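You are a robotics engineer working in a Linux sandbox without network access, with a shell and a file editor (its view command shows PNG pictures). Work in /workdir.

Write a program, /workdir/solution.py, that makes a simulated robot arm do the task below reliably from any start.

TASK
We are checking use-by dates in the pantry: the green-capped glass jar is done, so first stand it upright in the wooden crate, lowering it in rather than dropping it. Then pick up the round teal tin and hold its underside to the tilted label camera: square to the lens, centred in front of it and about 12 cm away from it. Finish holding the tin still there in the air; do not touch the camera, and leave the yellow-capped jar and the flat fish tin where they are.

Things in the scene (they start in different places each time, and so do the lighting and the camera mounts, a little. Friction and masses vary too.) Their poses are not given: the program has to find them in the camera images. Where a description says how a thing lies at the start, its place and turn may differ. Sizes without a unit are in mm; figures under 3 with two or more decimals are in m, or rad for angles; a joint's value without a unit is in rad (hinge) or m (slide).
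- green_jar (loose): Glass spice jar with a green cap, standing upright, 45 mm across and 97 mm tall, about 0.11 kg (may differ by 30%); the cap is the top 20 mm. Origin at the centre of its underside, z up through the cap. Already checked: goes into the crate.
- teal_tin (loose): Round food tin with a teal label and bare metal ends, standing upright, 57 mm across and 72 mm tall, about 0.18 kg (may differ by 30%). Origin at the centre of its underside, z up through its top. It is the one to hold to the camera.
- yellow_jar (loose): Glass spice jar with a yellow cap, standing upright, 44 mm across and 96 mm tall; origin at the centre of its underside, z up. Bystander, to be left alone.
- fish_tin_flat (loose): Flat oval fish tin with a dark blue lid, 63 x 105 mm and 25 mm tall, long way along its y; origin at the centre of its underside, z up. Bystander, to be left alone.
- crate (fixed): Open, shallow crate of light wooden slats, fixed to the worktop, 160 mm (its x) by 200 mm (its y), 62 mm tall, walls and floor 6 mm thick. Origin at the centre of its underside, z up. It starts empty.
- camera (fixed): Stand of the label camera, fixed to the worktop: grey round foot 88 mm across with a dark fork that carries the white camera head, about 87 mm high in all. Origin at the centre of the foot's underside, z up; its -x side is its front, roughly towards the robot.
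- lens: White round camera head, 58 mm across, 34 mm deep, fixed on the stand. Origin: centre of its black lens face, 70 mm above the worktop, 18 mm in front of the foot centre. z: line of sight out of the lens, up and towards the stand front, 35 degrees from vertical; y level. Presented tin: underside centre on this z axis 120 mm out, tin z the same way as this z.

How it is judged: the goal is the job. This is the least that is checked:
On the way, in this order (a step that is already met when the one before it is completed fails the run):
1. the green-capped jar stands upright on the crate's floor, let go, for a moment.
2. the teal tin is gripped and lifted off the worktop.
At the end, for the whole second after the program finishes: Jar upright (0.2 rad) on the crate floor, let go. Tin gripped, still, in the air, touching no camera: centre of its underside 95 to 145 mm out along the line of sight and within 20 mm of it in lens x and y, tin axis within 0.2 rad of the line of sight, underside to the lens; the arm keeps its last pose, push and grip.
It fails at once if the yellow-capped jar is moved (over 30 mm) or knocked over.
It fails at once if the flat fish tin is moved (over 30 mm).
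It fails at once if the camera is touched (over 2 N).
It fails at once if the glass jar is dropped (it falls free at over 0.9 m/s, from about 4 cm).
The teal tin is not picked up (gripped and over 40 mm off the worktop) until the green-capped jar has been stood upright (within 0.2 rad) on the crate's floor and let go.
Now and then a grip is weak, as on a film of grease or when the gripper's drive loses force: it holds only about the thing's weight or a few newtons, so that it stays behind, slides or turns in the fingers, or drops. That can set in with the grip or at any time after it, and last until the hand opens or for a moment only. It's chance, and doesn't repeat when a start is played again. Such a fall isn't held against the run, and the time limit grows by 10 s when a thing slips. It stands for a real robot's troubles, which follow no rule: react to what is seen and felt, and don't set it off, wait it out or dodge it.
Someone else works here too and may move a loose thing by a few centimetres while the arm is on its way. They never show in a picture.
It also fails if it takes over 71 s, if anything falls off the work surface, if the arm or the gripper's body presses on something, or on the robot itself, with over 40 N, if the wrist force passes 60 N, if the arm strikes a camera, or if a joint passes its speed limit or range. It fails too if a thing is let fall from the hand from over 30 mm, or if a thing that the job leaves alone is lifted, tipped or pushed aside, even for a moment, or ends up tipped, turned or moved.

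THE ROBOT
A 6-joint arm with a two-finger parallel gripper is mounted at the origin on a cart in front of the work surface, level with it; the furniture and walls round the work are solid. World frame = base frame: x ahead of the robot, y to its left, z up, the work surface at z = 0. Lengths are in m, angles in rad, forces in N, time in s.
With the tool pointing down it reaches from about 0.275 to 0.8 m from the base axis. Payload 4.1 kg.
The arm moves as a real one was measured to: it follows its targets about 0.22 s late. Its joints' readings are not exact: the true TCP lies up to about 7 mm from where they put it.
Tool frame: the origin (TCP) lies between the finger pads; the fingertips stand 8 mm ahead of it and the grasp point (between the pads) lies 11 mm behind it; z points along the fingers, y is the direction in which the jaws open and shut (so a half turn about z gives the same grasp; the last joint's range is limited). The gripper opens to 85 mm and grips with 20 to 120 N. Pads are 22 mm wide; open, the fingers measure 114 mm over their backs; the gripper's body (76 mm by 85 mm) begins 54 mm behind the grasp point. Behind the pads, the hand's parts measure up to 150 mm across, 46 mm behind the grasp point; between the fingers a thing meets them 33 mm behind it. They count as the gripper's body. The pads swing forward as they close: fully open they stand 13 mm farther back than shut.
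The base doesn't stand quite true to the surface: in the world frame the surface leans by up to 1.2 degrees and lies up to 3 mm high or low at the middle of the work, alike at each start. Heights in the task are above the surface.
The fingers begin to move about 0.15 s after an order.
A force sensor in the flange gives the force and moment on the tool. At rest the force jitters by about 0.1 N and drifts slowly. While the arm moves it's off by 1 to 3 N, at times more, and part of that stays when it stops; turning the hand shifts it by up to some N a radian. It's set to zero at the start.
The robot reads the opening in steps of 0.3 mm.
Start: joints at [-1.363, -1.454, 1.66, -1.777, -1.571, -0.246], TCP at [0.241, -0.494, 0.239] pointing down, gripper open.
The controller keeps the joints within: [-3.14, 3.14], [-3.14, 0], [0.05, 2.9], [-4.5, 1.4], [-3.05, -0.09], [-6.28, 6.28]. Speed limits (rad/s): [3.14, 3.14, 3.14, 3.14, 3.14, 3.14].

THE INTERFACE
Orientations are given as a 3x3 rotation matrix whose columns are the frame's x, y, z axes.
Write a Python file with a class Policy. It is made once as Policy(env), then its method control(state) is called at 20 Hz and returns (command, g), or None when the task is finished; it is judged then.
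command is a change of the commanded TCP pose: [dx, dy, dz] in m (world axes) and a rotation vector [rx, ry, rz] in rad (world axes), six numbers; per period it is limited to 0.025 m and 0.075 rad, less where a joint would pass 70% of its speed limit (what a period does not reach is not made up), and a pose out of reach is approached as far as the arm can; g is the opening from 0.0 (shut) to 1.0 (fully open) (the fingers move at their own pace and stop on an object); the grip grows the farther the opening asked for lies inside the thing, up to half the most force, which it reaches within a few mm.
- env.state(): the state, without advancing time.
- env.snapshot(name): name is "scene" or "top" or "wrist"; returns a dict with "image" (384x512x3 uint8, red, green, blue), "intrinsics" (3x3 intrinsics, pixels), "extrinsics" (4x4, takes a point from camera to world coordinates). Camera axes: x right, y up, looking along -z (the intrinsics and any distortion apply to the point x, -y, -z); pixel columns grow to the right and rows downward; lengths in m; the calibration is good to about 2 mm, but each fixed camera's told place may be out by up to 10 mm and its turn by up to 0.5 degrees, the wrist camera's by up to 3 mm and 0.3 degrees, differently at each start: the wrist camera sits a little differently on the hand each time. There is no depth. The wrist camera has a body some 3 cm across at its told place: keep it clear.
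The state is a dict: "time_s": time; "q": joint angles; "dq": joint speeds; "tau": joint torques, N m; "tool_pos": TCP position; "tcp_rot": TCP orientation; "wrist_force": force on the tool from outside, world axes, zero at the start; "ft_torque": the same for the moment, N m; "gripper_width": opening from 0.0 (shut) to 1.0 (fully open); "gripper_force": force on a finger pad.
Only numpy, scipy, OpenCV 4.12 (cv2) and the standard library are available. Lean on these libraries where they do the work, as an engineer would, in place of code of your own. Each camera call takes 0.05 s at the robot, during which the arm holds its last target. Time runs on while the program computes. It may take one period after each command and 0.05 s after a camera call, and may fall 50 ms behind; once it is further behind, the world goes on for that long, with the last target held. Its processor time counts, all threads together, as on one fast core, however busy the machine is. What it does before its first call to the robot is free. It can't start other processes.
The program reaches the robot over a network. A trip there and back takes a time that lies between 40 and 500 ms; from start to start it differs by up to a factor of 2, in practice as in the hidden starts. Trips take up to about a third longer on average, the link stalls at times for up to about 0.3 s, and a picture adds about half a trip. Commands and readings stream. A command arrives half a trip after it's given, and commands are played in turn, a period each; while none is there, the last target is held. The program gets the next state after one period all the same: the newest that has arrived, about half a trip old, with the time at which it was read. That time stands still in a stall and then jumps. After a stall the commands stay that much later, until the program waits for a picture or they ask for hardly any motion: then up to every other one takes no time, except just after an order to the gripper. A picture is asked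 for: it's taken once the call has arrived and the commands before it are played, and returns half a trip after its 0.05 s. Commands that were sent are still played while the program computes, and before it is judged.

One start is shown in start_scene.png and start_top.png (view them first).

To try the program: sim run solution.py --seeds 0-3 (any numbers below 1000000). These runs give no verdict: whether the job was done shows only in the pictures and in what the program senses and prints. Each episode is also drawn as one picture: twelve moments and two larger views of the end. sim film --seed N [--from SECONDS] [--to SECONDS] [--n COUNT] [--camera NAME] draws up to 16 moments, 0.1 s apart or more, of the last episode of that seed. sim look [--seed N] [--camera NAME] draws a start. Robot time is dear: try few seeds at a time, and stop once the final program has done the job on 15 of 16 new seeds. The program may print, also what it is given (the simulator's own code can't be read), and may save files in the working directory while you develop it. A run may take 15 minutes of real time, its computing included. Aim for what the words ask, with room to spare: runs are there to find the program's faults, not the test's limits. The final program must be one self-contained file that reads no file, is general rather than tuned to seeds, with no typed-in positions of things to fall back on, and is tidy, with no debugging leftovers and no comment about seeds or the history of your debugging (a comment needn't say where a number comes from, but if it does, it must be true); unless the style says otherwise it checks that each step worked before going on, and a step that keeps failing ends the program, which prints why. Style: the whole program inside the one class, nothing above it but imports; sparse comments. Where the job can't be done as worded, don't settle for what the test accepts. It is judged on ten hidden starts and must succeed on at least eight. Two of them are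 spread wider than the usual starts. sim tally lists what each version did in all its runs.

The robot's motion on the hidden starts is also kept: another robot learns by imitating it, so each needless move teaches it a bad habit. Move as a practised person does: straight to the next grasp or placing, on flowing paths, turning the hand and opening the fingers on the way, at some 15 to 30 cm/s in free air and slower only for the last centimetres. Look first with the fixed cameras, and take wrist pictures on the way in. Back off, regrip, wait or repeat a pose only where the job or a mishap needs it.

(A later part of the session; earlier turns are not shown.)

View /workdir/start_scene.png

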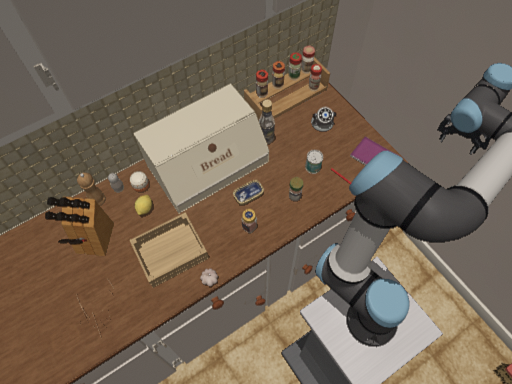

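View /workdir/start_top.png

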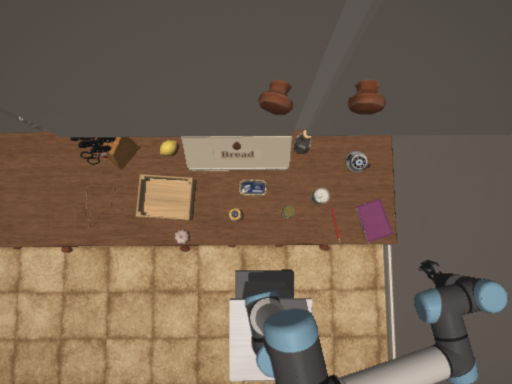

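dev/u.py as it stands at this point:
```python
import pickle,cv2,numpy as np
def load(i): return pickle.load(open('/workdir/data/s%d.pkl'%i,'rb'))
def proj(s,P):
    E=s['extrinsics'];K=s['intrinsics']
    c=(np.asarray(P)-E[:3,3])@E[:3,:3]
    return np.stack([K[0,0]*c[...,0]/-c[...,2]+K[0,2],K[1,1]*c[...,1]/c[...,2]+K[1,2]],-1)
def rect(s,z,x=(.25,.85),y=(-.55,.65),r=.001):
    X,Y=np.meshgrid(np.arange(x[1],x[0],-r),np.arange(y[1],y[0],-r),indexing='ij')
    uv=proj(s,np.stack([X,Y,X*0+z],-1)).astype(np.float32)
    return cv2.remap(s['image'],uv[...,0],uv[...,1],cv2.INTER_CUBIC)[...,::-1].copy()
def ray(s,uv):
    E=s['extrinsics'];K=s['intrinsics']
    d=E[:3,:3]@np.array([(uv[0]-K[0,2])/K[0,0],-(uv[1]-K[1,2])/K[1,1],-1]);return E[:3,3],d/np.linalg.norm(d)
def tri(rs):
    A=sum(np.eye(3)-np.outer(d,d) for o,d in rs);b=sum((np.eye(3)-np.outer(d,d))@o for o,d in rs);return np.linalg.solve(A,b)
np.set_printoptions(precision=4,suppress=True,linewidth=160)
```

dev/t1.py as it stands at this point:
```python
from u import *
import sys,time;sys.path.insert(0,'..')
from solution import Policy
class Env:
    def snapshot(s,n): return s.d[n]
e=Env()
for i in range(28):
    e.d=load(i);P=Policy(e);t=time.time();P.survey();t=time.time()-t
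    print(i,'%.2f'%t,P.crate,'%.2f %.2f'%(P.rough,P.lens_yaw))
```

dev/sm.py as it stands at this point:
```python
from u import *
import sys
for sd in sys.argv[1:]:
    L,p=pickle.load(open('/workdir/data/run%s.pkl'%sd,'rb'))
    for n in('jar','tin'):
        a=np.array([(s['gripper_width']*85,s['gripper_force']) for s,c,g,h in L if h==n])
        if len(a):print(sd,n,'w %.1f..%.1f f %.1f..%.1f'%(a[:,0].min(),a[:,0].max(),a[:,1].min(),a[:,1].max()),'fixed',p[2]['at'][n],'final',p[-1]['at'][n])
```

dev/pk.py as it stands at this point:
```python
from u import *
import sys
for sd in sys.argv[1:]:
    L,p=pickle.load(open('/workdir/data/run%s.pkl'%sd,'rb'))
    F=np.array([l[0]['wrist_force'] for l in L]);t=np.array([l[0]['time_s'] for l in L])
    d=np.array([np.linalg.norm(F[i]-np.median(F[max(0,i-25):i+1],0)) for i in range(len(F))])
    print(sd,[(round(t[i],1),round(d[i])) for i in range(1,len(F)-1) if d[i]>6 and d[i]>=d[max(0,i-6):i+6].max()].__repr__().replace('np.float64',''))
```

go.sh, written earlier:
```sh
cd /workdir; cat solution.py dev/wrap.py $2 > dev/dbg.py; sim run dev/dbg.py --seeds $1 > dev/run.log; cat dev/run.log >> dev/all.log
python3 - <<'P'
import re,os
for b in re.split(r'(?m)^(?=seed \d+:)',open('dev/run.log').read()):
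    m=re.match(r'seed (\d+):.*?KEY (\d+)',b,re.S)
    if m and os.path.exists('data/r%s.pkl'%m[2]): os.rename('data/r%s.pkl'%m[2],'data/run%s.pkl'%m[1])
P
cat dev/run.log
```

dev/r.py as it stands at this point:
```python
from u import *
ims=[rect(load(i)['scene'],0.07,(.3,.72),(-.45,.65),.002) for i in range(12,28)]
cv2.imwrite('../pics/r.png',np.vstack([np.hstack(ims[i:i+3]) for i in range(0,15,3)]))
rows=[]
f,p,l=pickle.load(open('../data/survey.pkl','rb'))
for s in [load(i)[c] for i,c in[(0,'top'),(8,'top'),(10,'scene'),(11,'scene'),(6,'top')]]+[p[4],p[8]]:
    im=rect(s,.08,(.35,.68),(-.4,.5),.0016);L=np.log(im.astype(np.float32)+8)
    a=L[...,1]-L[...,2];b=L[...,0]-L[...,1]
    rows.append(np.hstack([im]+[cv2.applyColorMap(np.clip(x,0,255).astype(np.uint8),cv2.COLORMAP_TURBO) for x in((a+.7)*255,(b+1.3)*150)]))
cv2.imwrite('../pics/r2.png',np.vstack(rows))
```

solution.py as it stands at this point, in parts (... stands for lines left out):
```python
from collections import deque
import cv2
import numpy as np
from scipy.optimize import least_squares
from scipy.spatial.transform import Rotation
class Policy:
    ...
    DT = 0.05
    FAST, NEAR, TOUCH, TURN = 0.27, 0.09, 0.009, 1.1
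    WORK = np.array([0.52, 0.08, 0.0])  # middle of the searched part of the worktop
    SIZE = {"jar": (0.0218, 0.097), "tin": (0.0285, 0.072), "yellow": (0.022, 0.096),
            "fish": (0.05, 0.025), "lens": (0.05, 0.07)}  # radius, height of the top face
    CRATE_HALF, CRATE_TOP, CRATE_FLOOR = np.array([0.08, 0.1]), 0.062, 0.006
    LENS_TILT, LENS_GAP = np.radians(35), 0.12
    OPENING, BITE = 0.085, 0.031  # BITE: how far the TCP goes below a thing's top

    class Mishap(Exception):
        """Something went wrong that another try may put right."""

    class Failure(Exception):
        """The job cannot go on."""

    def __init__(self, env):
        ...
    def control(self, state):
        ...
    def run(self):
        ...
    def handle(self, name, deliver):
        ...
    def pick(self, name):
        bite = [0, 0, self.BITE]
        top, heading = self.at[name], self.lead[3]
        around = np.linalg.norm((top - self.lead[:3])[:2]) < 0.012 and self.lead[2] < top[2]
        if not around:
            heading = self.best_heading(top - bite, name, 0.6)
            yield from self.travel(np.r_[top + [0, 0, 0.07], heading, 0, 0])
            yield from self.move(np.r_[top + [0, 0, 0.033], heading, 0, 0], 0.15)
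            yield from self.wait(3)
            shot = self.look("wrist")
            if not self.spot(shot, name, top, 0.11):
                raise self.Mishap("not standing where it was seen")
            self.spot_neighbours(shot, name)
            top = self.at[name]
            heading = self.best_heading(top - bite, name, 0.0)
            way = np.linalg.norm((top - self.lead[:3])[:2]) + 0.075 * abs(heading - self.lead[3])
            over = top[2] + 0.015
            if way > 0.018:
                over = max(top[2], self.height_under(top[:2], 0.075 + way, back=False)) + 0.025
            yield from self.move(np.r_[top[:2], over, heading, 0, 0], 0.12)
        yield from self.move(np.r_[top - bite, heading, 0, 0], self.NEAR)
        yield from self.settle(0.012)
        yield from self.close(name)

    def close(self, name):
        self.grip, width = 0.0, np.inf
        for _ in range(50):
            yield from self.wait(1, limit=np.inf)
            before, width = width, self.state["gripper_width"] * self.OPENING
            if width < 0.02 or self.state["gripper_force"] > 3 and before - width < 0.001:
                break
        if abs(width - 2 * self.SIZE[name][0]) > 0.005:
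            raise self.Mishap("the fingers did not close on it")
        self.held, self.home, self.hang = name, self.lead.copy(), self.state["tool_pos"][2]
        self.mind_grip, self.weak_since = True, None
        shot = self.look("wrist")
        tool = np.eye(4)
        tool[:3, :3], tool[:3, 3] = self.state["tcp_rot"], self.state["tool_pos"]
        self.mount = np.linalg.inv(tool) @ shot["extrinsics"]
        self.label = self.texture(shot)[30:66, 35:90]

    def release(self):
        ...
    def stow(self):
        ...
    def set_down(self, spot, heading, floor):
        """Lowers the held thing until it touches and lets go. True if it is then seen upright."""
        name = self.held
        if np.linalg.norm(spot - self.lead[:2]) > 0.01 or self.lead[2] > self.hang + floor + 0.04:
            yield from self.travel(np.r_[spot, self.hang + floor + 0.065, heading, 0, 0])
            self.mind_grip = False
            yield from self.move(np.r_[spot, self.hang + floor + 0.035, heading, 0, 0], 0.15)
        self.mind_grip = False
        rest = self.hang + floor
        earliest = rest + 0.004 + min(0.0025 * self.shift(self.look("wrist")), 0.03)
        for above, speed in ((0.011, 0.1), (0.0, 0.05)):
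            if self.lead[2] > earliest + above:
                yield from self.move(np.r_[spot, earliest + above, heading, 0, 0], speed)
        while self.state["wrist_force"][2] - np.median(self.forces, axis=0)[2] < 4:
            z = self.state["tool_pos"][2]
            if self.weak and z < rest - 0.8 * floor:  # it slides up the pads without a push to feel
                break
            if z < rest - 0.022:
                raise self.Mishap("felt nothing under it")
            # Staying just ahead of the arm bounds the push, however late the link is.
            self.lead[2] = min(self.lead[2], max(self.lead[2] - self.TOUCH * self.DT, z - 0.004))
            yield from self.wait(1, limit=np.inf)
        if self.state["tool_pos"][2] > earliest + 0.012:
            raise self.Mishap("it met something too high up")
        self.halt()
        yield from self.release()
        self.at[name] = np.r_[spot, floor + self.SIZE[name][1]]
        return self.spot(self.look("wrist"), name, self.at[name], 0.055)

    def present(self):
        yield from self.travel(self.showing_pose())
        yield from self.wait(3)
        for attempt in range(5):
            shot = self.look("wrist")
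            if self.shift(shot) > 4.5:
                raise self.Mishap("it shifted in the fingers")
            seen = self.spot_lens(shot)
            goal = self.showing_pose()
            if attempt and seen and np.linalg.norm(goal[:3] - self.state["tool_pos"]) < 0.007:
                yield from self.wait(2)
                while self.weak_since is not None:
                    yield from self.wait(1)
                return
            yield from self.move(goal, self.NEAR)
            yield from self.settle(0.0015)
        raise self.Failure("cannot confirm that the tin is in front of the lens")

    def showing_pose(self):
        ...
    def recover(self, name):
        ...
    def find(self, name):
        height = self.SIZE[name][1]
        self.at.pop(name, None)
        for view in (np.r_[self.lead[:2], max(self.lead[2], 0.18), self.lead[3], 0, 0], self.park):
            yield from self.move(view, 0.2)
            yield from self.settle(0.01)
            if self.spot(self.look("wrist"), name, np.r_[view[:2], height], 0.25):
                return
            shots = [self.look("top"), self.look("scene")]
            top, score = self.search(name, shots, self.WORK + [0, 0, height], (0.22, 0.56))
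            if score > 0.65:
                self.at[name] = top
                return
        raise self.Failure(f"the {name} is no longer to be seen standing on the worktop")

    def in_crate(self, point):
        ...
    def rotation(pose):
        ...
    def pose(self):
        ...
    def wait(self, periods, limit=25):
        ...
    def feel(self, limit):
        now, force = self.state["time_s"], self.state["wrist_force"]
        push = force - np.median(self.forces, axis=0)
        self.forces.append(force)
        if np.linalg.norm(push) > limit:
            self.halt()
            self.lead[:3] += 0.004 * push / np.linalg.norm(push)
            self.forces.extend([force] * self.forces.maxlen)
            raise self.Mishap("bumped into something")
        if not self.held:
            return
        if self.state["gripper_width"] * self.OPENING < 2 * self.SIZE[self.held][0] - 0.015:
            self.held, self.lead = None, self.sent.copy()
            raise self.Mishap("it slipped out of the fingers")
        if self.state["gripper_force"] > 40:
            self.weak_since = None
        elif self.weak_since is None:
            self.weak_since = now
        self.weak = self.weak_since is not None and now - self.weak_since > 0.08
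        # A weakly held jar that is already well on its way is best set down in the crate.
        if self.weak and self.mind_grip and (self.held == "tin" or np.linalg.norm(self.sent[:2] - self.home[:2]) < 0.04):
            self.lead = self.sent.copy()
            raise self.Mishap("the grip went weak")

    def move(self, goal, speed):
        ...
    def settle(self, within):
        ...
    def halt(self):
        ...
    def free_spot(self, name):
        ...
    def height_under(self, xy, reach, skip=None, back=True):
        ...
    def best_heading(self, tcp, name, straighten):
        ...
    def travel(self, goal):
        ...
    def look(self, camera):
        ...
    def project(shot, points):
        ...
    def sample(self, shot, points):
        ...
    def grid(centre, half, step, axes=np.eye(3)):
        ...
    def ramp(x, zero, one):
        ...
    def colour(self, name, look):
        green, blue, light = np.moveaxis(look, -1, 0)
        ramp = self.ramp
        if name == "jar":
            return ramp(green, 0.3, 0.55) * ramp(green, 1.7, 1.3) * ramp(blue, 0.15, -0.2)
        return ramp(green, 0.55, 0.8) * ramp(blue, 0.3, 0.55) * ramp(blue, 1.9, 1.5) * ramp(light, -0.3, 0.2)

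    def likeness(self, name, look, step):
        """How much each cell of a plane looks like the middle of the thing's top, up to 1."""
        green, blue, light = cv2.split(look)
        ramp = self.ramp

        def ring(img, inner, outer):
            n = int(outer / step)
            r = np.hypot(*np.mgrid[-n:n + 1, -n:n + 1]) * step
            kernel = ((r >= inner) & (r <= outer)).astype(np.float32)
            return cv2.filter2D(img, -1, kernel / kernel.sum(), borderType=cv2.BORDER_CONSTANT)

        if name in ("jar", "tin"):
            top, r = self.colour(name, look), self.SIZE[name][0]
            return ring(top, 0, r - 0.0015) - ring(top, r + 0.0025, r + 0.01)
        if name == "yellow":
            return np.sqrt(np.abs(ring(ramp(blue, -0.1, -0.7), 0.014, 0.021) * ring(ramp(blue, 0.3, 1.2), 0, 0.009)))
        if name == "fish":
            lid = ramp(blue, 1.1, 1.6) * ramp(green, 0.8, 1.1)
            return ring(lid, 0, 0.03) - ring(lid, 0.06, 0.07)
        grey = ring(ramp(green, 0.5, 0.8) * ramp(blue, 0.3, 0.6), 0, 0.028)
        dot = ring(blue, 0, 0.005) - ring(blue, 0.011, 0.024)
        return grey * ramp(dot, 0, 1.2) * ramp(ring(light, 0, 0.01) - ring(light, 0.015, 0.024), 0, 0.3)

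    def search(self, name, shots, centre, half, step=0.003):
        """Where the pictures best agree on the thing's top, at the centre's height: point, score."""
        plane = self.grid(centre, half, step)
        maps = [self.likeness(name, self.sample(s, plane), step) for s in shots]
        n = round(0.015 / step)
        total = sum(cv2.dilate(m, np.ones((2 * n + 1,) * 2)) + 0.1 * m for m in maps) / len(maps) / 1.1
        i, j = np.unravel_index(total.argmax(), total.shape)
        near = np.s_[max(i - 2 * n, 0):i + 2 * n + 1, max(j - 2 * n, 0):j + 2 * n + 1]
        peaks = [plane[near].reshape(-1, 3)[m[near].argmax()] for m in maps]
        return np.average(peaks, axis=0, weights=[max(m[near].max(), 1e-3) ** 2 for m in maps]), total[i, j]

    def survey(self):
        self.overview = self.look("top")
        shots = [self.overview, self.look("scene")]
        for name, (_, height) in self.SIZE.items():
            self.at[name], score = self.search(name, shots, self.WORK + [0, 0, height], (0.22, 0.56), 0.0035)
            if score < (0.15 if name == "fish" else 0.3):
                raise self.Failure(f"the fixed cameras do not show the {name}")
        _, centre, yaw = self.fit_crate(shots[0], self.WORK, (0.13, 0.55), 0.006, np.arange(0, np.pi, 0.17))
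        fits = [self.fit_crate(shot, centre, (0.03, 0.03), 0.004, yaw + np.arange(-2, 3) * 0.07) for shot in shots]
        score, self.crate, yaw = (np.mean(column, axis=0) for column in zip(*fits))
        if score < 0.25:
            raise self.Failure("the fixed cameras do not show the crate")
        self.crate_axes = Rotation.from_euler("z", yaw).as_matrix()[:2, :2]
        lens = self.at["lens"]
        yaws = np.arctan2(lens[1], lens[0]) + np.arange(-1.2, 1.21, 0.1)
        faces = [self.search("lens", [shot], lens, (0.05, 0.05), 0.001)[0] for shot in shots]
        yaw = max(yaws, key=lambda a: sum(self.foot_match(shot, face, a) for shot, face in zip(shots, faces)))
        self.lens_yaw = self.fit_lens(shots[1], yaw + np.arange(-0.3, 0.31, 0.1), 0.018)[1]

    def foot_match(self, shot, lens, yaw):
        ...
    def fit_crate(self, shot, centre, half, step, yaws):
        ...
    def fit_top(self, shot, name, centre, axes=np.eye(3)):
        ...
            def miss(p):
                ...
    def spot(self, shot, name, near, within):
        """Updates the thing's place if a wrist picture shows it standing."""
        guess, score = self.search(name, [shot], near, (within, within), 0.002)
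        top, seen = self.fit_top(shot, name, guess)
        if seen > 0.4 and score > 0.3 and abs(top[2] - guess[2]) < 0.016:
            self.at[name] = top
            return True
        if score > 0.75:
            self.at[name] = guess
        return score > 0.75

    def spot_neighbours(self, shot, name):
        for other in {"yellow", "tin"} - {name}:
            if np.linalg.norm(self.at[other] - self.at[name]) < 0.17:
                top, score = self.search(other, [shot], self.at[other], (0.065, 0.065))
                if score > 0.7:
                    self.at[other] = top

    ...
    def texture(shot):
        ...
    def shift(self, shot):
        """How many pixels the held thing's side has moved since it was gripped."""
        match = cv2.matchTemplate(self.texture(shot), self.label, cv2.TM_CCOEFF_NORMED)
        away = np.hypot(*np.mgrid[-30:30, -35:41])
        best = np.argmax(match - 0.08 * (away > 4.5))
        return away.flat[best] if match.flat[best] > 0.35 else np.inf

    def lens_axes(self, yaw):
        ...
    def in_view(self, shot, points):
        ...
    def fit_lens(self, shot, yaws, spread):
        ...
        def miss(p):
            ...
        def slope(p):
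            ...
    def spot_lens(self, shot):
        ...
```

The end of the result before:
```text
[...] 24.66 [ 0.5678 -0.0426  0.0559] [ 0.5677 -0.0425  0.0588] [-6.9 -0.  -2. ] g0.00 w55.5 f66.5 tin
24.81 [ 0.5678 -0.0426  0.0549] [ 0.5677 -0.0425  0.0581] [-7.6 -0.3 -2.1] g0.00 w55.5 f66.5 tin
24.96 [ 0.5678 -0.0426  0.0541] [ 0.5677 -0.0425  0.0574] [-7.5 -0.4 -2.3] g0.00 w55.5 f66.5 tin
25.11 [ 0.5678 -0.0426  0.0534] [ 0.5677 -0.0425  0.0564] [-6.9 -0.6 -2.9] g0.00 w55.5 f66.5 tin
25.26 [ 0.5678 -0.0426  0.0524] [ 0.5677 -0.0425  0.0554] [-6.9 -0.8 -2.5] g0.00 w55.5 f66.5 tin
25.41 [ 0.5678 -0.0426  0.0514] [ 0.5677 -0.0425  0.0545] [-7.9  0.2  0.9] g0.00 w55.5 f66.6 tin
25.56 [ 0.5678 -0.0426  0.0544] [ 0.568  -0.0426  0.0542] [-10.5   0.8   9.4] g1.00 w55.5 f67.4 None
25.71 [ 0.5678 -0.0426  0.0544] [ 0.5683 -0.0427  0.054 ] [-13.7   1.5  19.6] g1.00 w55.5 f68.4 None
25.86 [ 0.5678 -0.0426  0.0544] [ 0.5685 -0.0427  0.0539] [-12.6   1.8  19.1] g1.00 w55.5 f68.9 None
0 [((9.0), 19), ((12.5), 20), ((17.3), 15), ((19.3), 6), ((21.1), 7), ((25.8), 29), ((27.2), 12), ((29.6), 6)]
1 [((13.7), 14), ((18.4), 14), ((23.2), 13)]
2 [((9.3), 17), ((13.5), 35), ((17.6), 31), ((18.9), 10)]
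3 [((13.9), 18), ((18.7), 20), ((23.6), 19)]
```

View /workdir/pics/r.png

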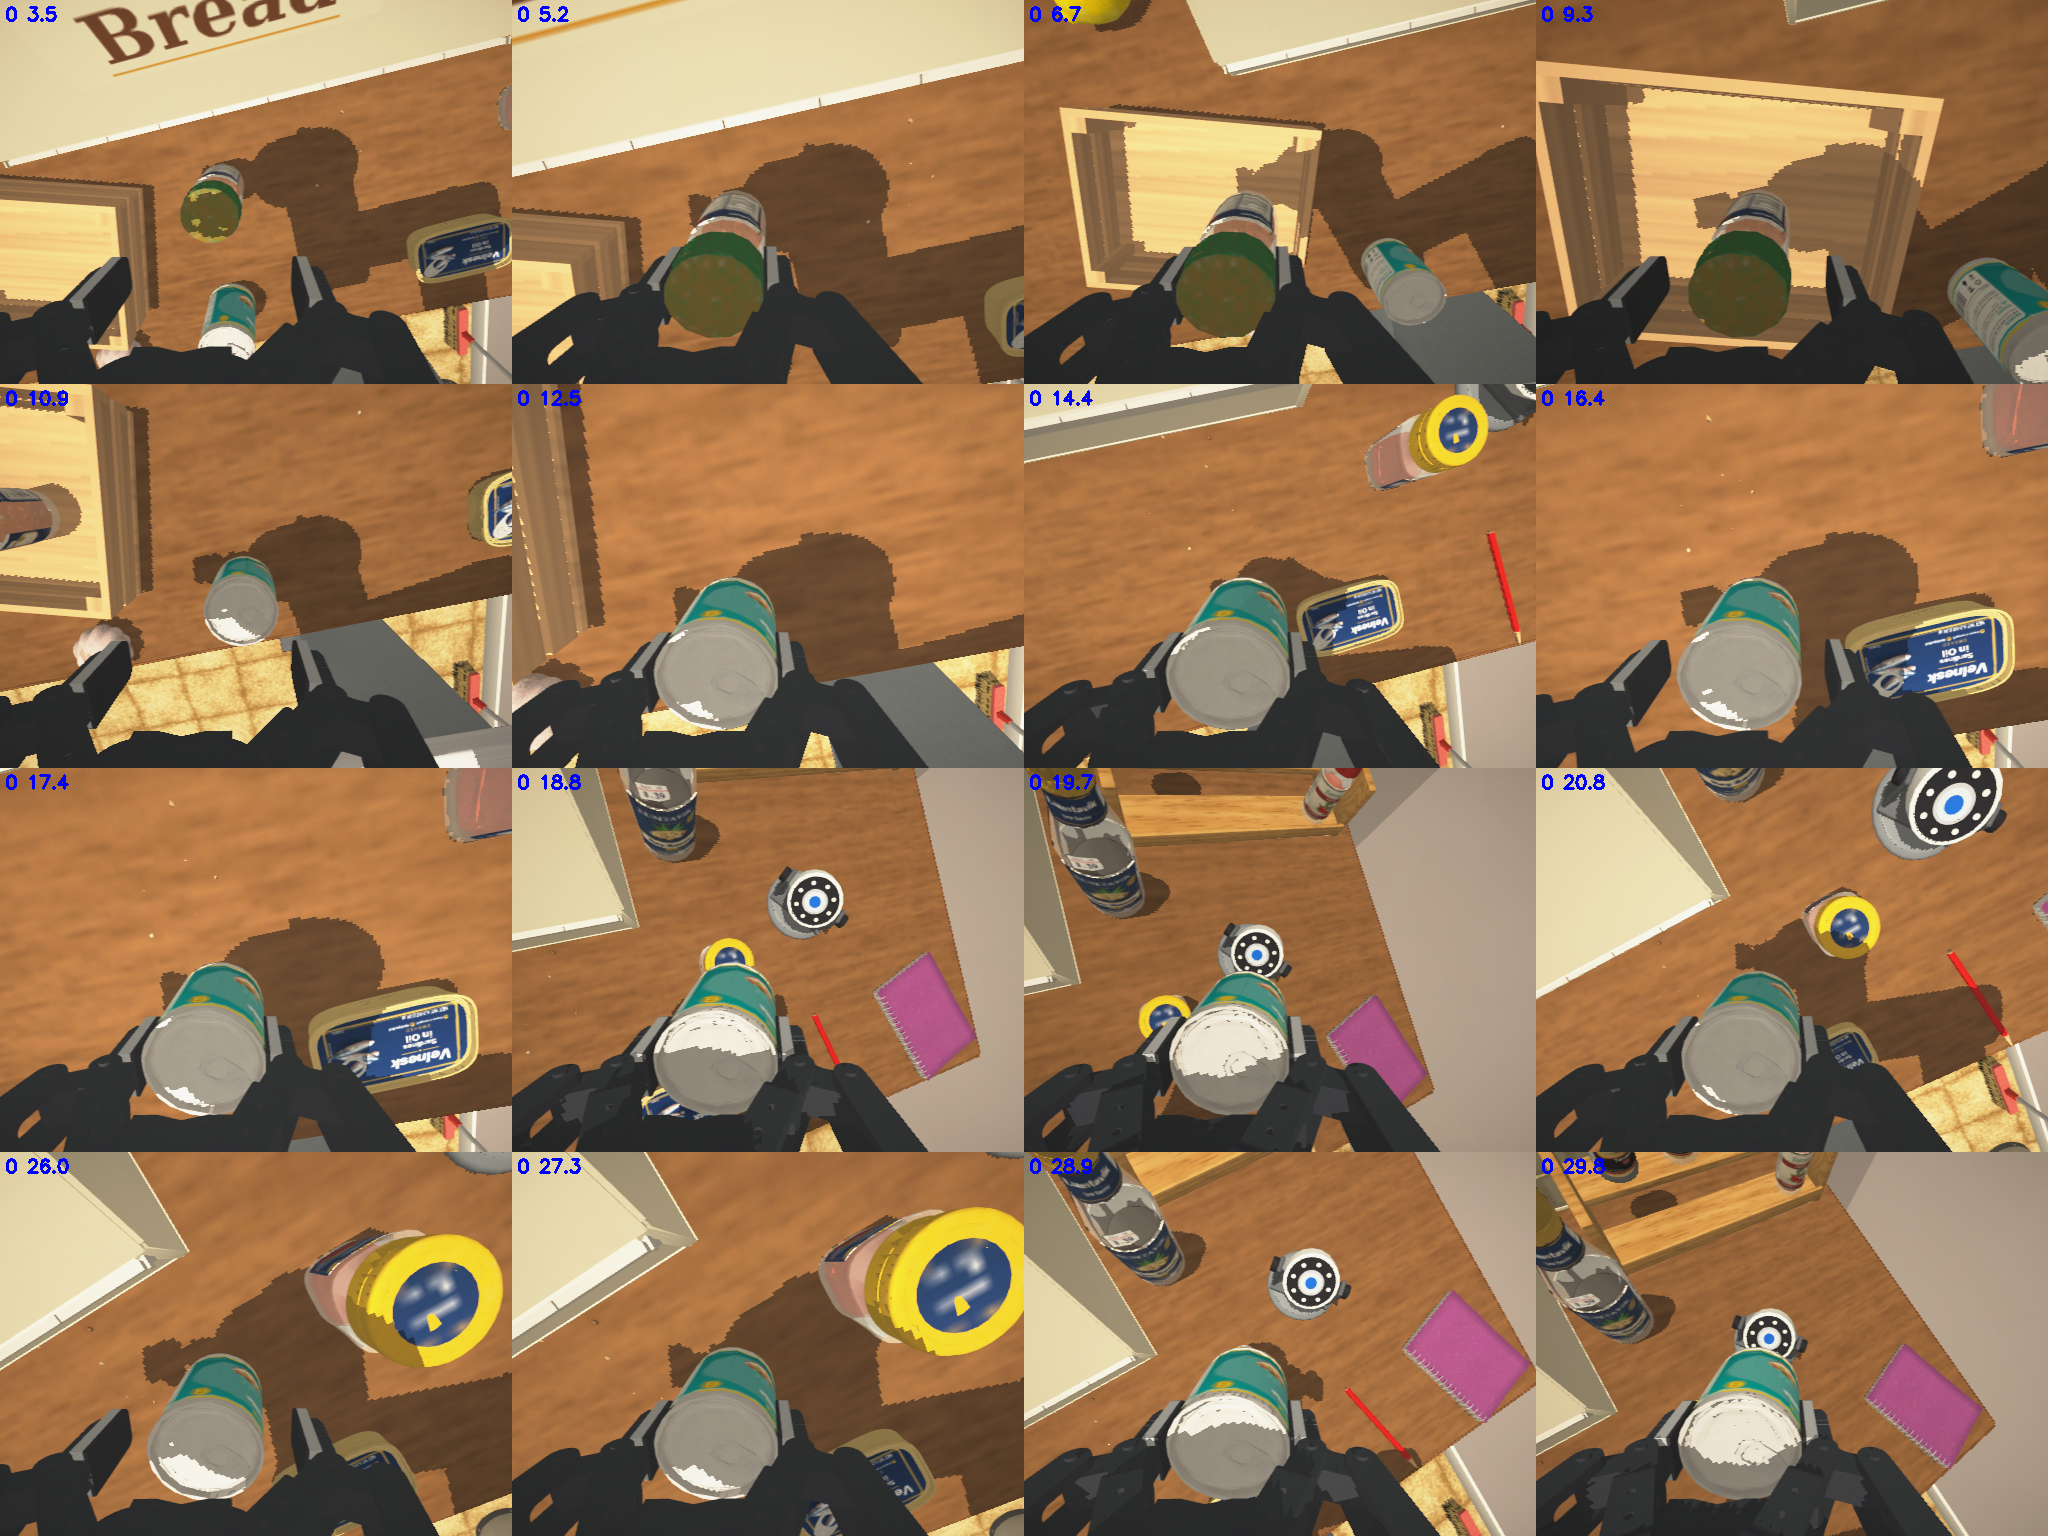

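```bash
cd /workdir; python3 - <<'E'
s=open('solution.py').read()
def rep(a,b):
    global s
    assert a in s,a
    s=s.replace(a,b)
def between(a,b,new):
    global s
    i=s.index(a);j=s.index(b,i);s=s[:i]+new+s[j:]
between("        self.grip, width = 0.0","            raise self.Mishap(\"the fingers did",'''        across = 2 * self.SIZE[name][0]
        while self.grip > 0:  # gently onto the thing: the pads swing forward and press it down
            gap = self.grip * self.OPENING - across
            self.grip = max(self.grip - (0.085 if gap > 0.01 else 0.03), 0.0) if gap > -0.006 else 0.0
            yield from self.wait(1, limit=np.inf)
        for _ in range(20):
            if self.state["gripper_force"] > self.FIRM:
                break
            yield from self.wait(1, limit=np.inf)
        if abs(self.state["gripper_width"] * self.OPENING - across) > 0.005:
''')
rep('self.state["gripper_force"] > 40','self.state["gripper_force"] > self.FIRM')
rep("below a thing's top\n","below a thing's top\n    FIRM = 40  # pad force of a sound grip\n")
rep("z - 0.004))","z - 0.0035))")
rep("self.shift(shot) > 4.5","self.shift(shot) > 2.5");rep("away > 4.5","away > 2.5")
rep("self.settle(0.012)","self.settle(0.014)")
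open('solution.py','w').write(s)
E
cd dev; cat > t3.py <<'E'
from u import *
import sys,glob;sys.path.insert(0,'..')
from solution import Policy
class Env:
    def snapshot(s,n): return s.d
e=Env();out=[];mar={}
for f in sorted(glob.glob('../data/run*.pkl')):
    L,p=pickle.load(open(f,'rb'));P=Policy(e);sh=[]
    for s in p[:2]: e.d=s;sh.append(P.look(s['cam']))
    for n,(r,h) in P.SIZE.items():
        pl=P.grid(P.WORK+[0,0,h],(.22,.56),.0035);m=sum(cv2.dilate(x,np.ones((9,9)))+.1*x for x in[P.likeness(n,P.sample(s,pl),.0035) for s in sh])/2.2
        c=pl.reshape(-1,3)[m.argmax()];m2=m*(np.linalg.norm(pl-c,axis=-1)>.07);mar.setdefault(n,[]).append((m.max(),m2.max()))
    for s in p[2:]:
        if s['cam']!='wrist' or s['held']: continue
        for n in('jar','tin'):
            if n not in s['at']:continue
            d=s['st']['tool_pos']-s['at'][n]
            if np.linalg.norm(d[:2])<.045 and d[2]>.02:
                e.d=s;w=P.look('wrist');g,sc=P.search(n,[w],s['at'][n],(.11,.11),.002);t,q=P.fit_top(w,n,g)
                im=s['image'][...,::-1].copy();a=np.linspace(0,6.3,30)
                u=proj(s,t).astype(int);im=cv2.resize(cv2.getRectSubPix(im,(130,130),tuple(map(float,u))),None,fx=2.5,fy=2.5)
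                for v in proj(s,t+P.SIZE[n][0]*np.c_[np.cos(a),np.sin(a),0*a]):cv2.circle(im,tuple(((v-u+65)*2.5).astype(int)),1,(0,0,255),-1)
                cv2.putText(im,'%s %.2f %.2f z%.0f'%(f[11:-4],sc,q,t[2]*1e3),(3,15),0,.5,(255,0,0),2)
                out.append((min(q,sc),n,sc,q,np.linalg.norm((t-g)[:2]),im))
for n,v in mar.items(): v=np.array(v);print(n,'min best %.2f max runner-up %.2f'%(v[:,0].min(),v[:,1].max()))
out.sort(key=lambda o:o[0]);print(len(out),max(o[4] for o in out))
ims=[o[-1] for o in out[:12]];cv2.imwrite('../pics/r.png',np.vstack([np.hstack(ims[:6]),np.hstack(ims[6:])]))
E
python3 t3.py
```

View /workdir/pics/r.png

```text
jar min best 0.85 max runner-up 0.65
tin min best 0.81 max runner-up 0.54
yellow min best 0.65 max runner-up 0.50
fish min best 0.33 max runner-up 0.20
lens min best 0.62 max runner-up 0.22
45 0.0039939319189703885
```

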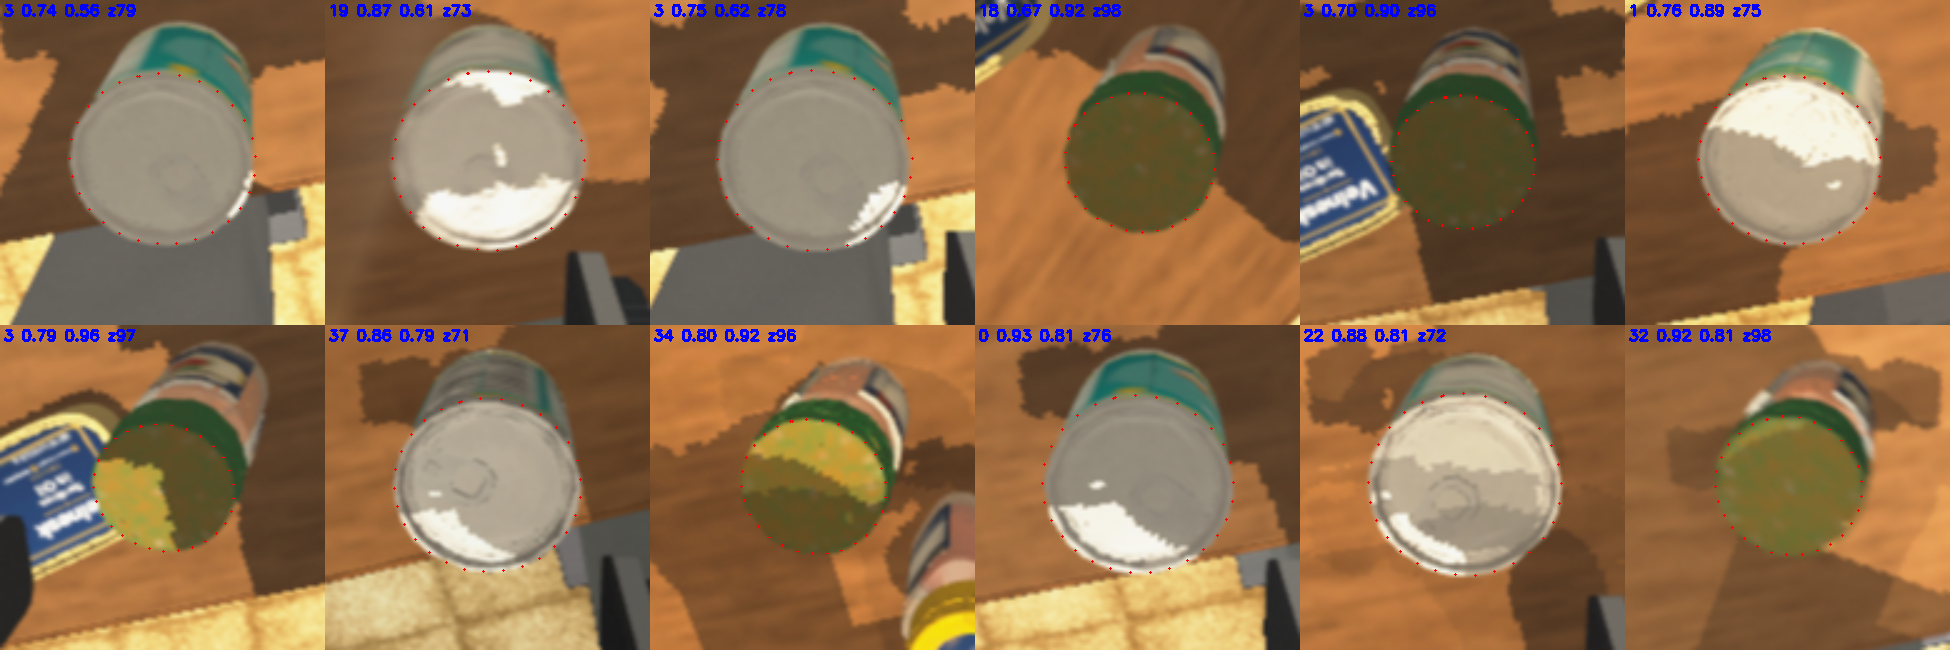

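```bash
cd /workdir; python3 - <<'E'
s=open('solution.py').read()
i=s.index('        if name in ("jar", "tin"):');j=s.index('        if name == "fish"')
s=s[:i]+'''        bluish = ramp(blue, 0.3, 1.2)
        if name in ("jar", "tin"):
            top, r = self.colour(name, look), self.SIZE[name][0]
            disc = ring(top, 0, r - 0.0015) - ring(top, r + 0.0025, r + 0.01)
            return disc - ring(bluish, 0, 0.012) if name == "jar" else disc
        if name == "yellow":
            return np.sqrt(np.maximum(ring(ramp(blue, -0.1, -0.7) - bluish, 0.014, 0.021), 0)
                           * np.abs(ring(bluish, 0, 0.009)))
'''+s[j:]
open('solution.py','w').write(s)
t=open('dev/t3.py').read()
t=t.replace("(m.max(),m2.max())","(m.max(),m2.max(),*pl.reshape(-1,3)[m2.argmax()])")
t=t.replace("v[:,1].max()))","v[:,1].max()),v[np.argsort(-v[:,1])[:3]].ravel())")
t=t.replace("if np.linalg.norm(d[:2])<.045 and d[2]>.02:","if n=='jar' and P.__class__ and d[2]<0 and np.linalg.norm(s['at'][n][:2]-s['st']['tool_pos'][:2])<.01 and s['at'][n][2]>.1025 or np.linalg.norm(d[:2])<.045 and d[2]>.02:")
t=t.replace("                im=s['image']","                pl=P.grid(s['at'][n],(.11,.11),.002);m=P.likeness(n,P.sample(w,pl),.002);mar.setdefault('w'+n+str(d[2]<0),[]).append((sc,(m*(np.linalg.norm(pl-g,axis=-1)>.045)).max(),int(f[11:-4])))\n                im=s['image']")
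open('dev/t3.py','w').write(t)
E
cd dev; python3 t3.py
```

```text
jar min best 0.85 max runner-up 0.65 [0.9295 0.6544 0.7195 0.3915 0.097  0.928  0.6448 0.7195 0.388  0.097  0.9562 0.6381 0.723  0.395  0.097 ]
tin min best 0.81 max runner-up 0.54 [ 0.9911  0.5389  0.3765  0.346   0.072   0.9369  0.5147  0.3765  0.3425  0.072   0.8564  0.4821  0.625  -0.34    0.072 ]
yellow min best 0.64 max runner-up 0.43 [0.7654 0.4315 0.695  0.6295 0.096  0.7872 0.4304 0.7055 0.6085 0.096  0.7761 0.4287 0.6985 0.6085 0.096 ]
fish min best 0.33 max runner-up 0.20 [ 0.6811  0.2018  0.3555 -0.3085  0.025   0.6608  0.1695  0.338  -0.27    0.025   0.6376  0.1671  0.359  -0.2875  0.025 ]
lens min best 0.62 max runner-up 0.22 [ 0.6697  0.2157  0.4115 -0.025   0.07    0.6798  0.1995  0.4465  0.1325  0.07    0.6401  0.1854  0.3975  0.003   0.07  ]
wjarFalse min best 0.67 max runner-up 0.34 [ 0.8889  0.3448 24.      0.8486  0.3042 20.      0.819   0.3033  1.    ]
wjarTrue min best 0.45 max runner-up 0.45 [ 0.7552  0.4533  2.      0.717   0.4514  1.      0.6726  0.386  35.    ]
wtinFalse min best 0.74 max runner-up 0.65 [ 0.9091  0.6471 33.      0.9721  0.565  32.      0.8857  0.4833 34.    ]
57 0.004416860216876812
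```

```bash
cd /workdir; python3 - <<'E'
s=open('solution.py').read()
def rep(a,b):
    global s
    assert a in s,a
    s=s.replace(a,b)
rep("* ramp(blue, 0.15, -0.2)","* ramp(blue, 0.15, -0.2) * ramp(blue, -1.7, -1.2)")
rep('''        plane = self.grid(centre, half, step)
        maps = [self.likeness(name, self.sample(s, plane), step) for s in shots]
''','''        plane = self.grid(centre, np.add(half, 0.04), step)
        inside = (np.abs(plane - centre)[..., :2] <= half).all(axis=-1)
        maps = [inside * self.likeness(name, self.sample(s, plane), step) for s in shots]
''')
rep("self.spot(shot, name, top, 0.11)","self.spot(shot, name, top, 0.065)")
rep("self.at[name], 0.055)","self.at[name], 0.018)")
rep("(0.065, 0.065))","(0.05, 0.05))")
rep("lens, (0.05, 0.05), 0.001)","lens, (0.02, 0.02), 0.001)")
rep("(0.22, 0.56), 0.0035)","(0.2, 0.53), 0.0035)")
rep("(0.22, 0.56))","(0.2, 0.53))")
rep("height], 0.25)","height], 0.2)")
rep("if seen > 0.4 and score > 0.3 and","if seen > 0.35 and score > 0.25 and")
open('solution.py','w').write(s)
t=open('dev/t3.py').read()
t=t.replace("(.11,.11)","((.065,.065) if d[2]>0 else (.018,.018))")
open('dev/t3.py','w').write(t)
E
cd dev; python3 t3.py; sed -i 's/P.rough,/0,/' t1.py; python3 t1.py | awk '{printf "%s:%s,%s ", $1,$2,$NF}'; cd ..; bash dev/go.sh 100-107 | grep -v -e KEY -e printed -e drawn -e '> ' -e best_head -e 'spot.*True'; cd dev;  python3 sm.py $(seq 100 107) | cut -c1-40; python3 pk.py $(seq 100 107)
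```

```text
jar min best 0.85 max runner-up 0.65 [0.9295 0.6544 0.7195 0.3915 0.097  0.928  0.6448 0.7195 0.388  0.097  0.9562 0.6381 0.723  0.395  0.097 ]
tin min best 0.81 max runner-up 0.54 [ 0.9911  0.5389  0.3765  0.346   0.072   0.9369  0.5147  0.3765  0.3425  0.072   0.8564  0.4821  0.625  -0.34    0.072 ]
yellow min best 0.64 max runner-up 0.43 [0.7654 0.4315 0.695  0.6295 0.096  0.7872 0.4304 0.7055 0.6085 0.096  0.7761 0.4287 0.6985 0.6085 0.096 ]
fish min best 0.33 max runner-up 0.20 [ 0.6811  0.2018  0.3555 -0.3085  0.025   0.6608  0.1695  0.338  -0.27    0.025   0.6376  0.1671  0.359  -0.2875  0.025 ]
lens min best 0.62 max runner-up 0.22 [ 0.6697  0.2157  0.4115 -0.025   0.07    0.6798  0.1995  0.4465  0.1325  0.07    0.6401  0.1854  0.3975  0.003   0.07  ]
wjarFalse min best 0.67 max runner-up 0.21 [ 0.8593  0.2086 25.      0.8821  0.1068 21.      0.819   0.0756  1.    ]
wjarTrue min best 0.45 max runner-up 0.00 [0.8431 0.     0.     0.717  0.     1.     0.7552 0.     2.    ]
wtinFalse min best 0.74 max runner-up 0.21 [ 0.9276  0.21    0.      0.833   0.1849 24.      0.8648  0.1561 37.    ]
57 0.004416860216876812
0:0.31,-0.88 1:0.25,-0.66 2:0.25,-0.56 3:0.23,-0.75 4:0.23,-0.79 5:0.25,-0.56 6:0.22,-0.76 7:0.28,-0.79 8:0.28,-0.98 9:0.26,-0.54 10:0.24,-0.91 11:0.25,-0.73 12:0.24,-0.52 13:0.31,-0.50 14:0.26,-1.07 15:0.24,-0.61 16:0.24,-0.87 17:0.24,-0.59 18:0.26,-1.01 19:0.25,-0.76 20:0.24,-0.72 21:0.23,-0.82 22:0.23,-0.84 23:0.24,-1.11 24:0.23,-0.64 25:0.24,-0.73 26:0.25,-1.00 27:0.23,-0.73 seed 100: ran (20.5 s, 0.07 s of it while the program computed)
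  peaks (forces smoothed over 0.04 s; joint_speed as a share of its limit): {'wrist_N': 13.69, 'joint_speed': 0.21}
    0.00 fit_lens = [ 0.6171 -0.2668  0.0663] -0.614 0.844
    2.23 fit_top jar = [ 0.4722 -0.1501  0.0984] 0.722
    6.52 shift = 0.0
    9.22 fit_top jar = [0.5482 0.3301 0.1025] 0.764
    11.07 fit_top tin = [0.5506 0.092  0.0746] 0.792
    MISHAP the grip went weak
    tin: the grip went weak
    13.06 shift = 0.0
    15.20 fit_top tin = [0.5513 0.0925 0.0756] 0.833
    18.14 shift = 0.0
    18.14 fit_lens = [ 0.6105 -0.2614  0.071 ] -0.637 0.732
    18.89 shift = 0.0
    18.89 fit_lens = [ 0.61   -0.2567  0.0731] -0.63 0.98
    Done: the jar stands in the crate and the tin is held to the lens.
seed 101: ran (18.34 s, 0.05 s of it while the program computed)
  peaks (forces smoothed over 0.04 s; joint_speed as a share of its limit): {'wrist_N': 19.94, 'joint_speed': 0.36}
    0.00 fit_lens = [ 0.5916 -0.2689  0.0627] -0.572 0.807
    2.59 fit_top jar = [ 0.5596 -0.1154  0.1001] 0.958
    7.02 shift = 0.0
    10.26 fit_top jar = [0.5359 0.3309 0.1031] 0.958
    13.12 fit_top tin = [ 0.4303 -0.1534  0.0774] 0.986
    15.96 shift = 0.0
    15.96 fit_lens = [ 0.5792 -0.2735  0.0747] -0.609 0.966
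    16.75 shift = 0.0
    16.75 fit_lens = [ 0.5793 -0.2737  0.0738] -0.611 0.972
    Done: the jar stands in the crate and the tin is held to the lens.
seed 102: ran (18.74 s, 0.07 s of it while the program computed)
  peaks (forces smoothed over 0.04 s; joint_speed as a share of its limit): {'wrist_N': 15.67, 'joint_speed': 0.31}; upsets: ['green_jar was moved 26 mm at 2.3 s']
    0.00 fit_lens = [ 0.6691 -0.2272  0.0614] -0.752 0.802
    2.88 fit_top jar = [0.4508 0.0062 0.0942] 0.889
    7.08 shift = 0.0
    9.84 fit_top jar = [0.5245 0.3197 0.0988] 0.806
    12.41 fit_top tin = [ 0.4163 -0.0975  0.0714] 0.556
    15.98 shift = 0.0
    15.98 fit_lens = [ 0.6732 -0.2362  0.0724] -0.755 0.966
    17.01 shift = 0.0
    17.01 fit_lens = [ 0.6732 -0.2367  0.072 ] -0.758 0.971
    Done: the jar stands in the crate and the tin is held to the lens.
seed 103: ran (18.6 s, 0.07 s of it while the program computed)
  peaks (forces smoothed over 0.04 s; joint_speed as a share of its limit): {'wrist_N': 13.35, 'joint_speed': 0.34}; upsets: ['green_jar was moved 18 mm at 2.4 s']
    0.00 fit_lens = [ 0.6258 -0.3207  0.0667] -0.846 0.81
    3.06 fit_top jar = [0.4851 0.0278 0.0967] 0.917
    7.34 shift = 0.0
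    10.07 fit_top jar = [0.5503 0.4047 0.1019] 0.972
    12.81 fit_top tin = [ 0.5819 -0.0753  0.0756] 0.833
    15.98 shift = 0.0
    15.98 fit_lens = [ 0.6204 -0.3132  0.0759] -0.866 0.968
    16.93 shift = 0.0
    16.93 fit_lens = [ 0.6208 -0.3131  0.0757] -0.863 0.973
    Done: the jar stands in the crate and the tin is held to the lens.
seed 104: ran (17.04 s, 0.07 s of it while the program computed)
  peaks (forces smoothed over 0.04 s; joint_speed as a share of its limit): {'wrist_N': 14.09, 'joint_speed': 0.31}
    0.00 fit_lens = [ 0.5763 -0.3403  0.0631] -0.791 0.83
    2.97 fit_top jar = [0.5061 0.0366 0.0984] 0.792
    6.47 shift = 0.0
    9.14 fit_top jar = [0.5216 0.2946 0.1027] 0.75
    11.37 fit_top tin = [ 0.5475 -0.0613  0.0761] 0.806
    14.56 shift = 0.0
    14.56 fit_lens = [ 0.5702 -0.3331  0.0753] -0.805 0.973
    15.39 shift = 0.0
    15.39 fit_lens = [ 0.5707 -0.3332  0.0739] -0.81 0.977
    Done: the jar stands in the crate and the tin is held to the lens.
seed 105: ran (19.38 s, 0.06 s of it while the program computed)
  peaks (forces smoothed over 0.04 s; joint_speed as a share of its limit): {'wrist_N': 11.96, 'joint_speed': 0.18}; upsets: ['green_jar was moved 29 mm at 2.4 s']
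    0.00 fit_lens = [ 0.7027 -0.2183  0.0721] -0.973 0.83
    2.75 fit_top jar = [ 0.6098 -0.0917  0.0985] 0.958
    7.47 shift = 0.0
    10.58 fit_top jar = [0.5519 0.4333 0.1022] 0.944
    12.93 fit_top tin = [0.4838 0.0766 0.0727] 0.75
    16.73 shift = 0.0
    16.73 fit_lens = [ 0.7019 -0.2221  0.0756] -0.978 0.917
    17.69 shift = 0.0
    17.69 fit_lens = [ 0.7004 -0.2201  0.0761] -0.969 0.974
    Done: the jar stands in the crate and the tin is held to the lens.
seed 106: ran (17.55 s, 0.06 s of it while the program computed)
  peaks (forces smoothed over 0.04 s; joint_speed as a share of its limit): {'wrist_N': 15.42, 'joint_speed': 0.29}
    0.00 fit_lens = [ 0.6463 -0.2884  0.0701] -1.101 0.819
    2.84 fit_top jar = [ 0.5192 -0.0138  0.1164] 0.5
    6.92 shift = 0.0
    9.58 fit_top jar = [0.5052 0.2671 0.1057] 0.556
    12.14 fit_top tin = [ 0.5707 -0.159   0.0776] 0.833
    15.10 shift = 0.0
    15.10 fit_lens = [ 0.6381 -0.2881  0.0763] -1.106 0.975
    15.92 shift = 0.0
    15.92 fit_lens = [ 0.6385 -0.2882  0.0748] -1.113 0.943
    Done: the jar stands in the crate and the tin is held to the lens.
seed 107: ran (19.81 s, 0.06 s of it while the program computed)
  peaks (forces smoothed over 0.04 s; joint_speed as a share of its limit): {'wrist_N': 14.25, 'joint_speed': 0.19}
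    0.00 fit_lens = [ 0.647 -0.334  0.066] -0.564 0.818
    2.40 fit_top jar = [ 0.5433 -0.2025  0.0994] 0.944
    7.74 shift = 0.0
    11.00 fit_top jar = [0.4984 0.4348 0.1001] 1.0
    13.15 fit_top tin = [0.4145 0.1204 0.0724] 0.806
    17.31 shift = 0.0
    17.31 fit_lens = [ 0.6386 -0.3317  0.0745] -0.569 0.966
    18.11 shift = 0.0
    18.11 fit_lens = [ 0.6384 -0.3316  0.0742] -0.565 0.972
    Done: the jar stands in the crate and the tin is held to the lens.
8 run
100 jar w 43.0..43.4 f 60.3..61.3 fixed 
100 tin w 55.8..56.8 f 9.0..63.7 fixed [
101 jar w 43.0..43.4 f 60.8..61.1 fixed 
101 tin w 55.8..55.8 f 61.6..63.7 fixed 
102 jar w 43.0..43.4 f 60.3..60.9 fixed 
102 tin w 55.8..56.2 f 61.6..63.7 fixed 
103 jar w 43.0..43.0 f 60.4..61.3 fixed 
103 tin w 55.8..55.8 f 63.3..63.7 fixed 
104 jar w 43.0..43.0 f 60.6..60.9 fixed 
104 tin w 55.8..55.8 f 62.9..63.8 fixed 
105 jar w 43.0..43.0 f 60.9..60.9 fixed 
105 tin w 55.8..55.8 f 62.5..63.7 fixed 
106 jar w 43.0..43.0 f 60.4..60.9 fixed 
106 tin w 55.8..55.8 f 62.9..63.7 fixed 
107 jar w 43.4..43.4 f 60.8..61.2 fixed 
107 tin w 55.8..55.8 f 61.7..63.7 fixed 
100 [((4.2), 7), ((9.0), 15), ((12.7), 9)]
101 [((10.0), 23), ((14.9), 16)]
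102 [((5.3), 7), ((9.6), 17), ((14.8), 13)]
103 [((9.8), 15), ((14.9), 7)]
104 [((4.7), 10), ((8.8), 16), ((13.0), 20)]
105 [((10.3), 14), ((15.2), 10)]
106 [((9.3), 18), ((13.8), 18)]
107 [((10.7), 16), ((15.3), 12)]
```

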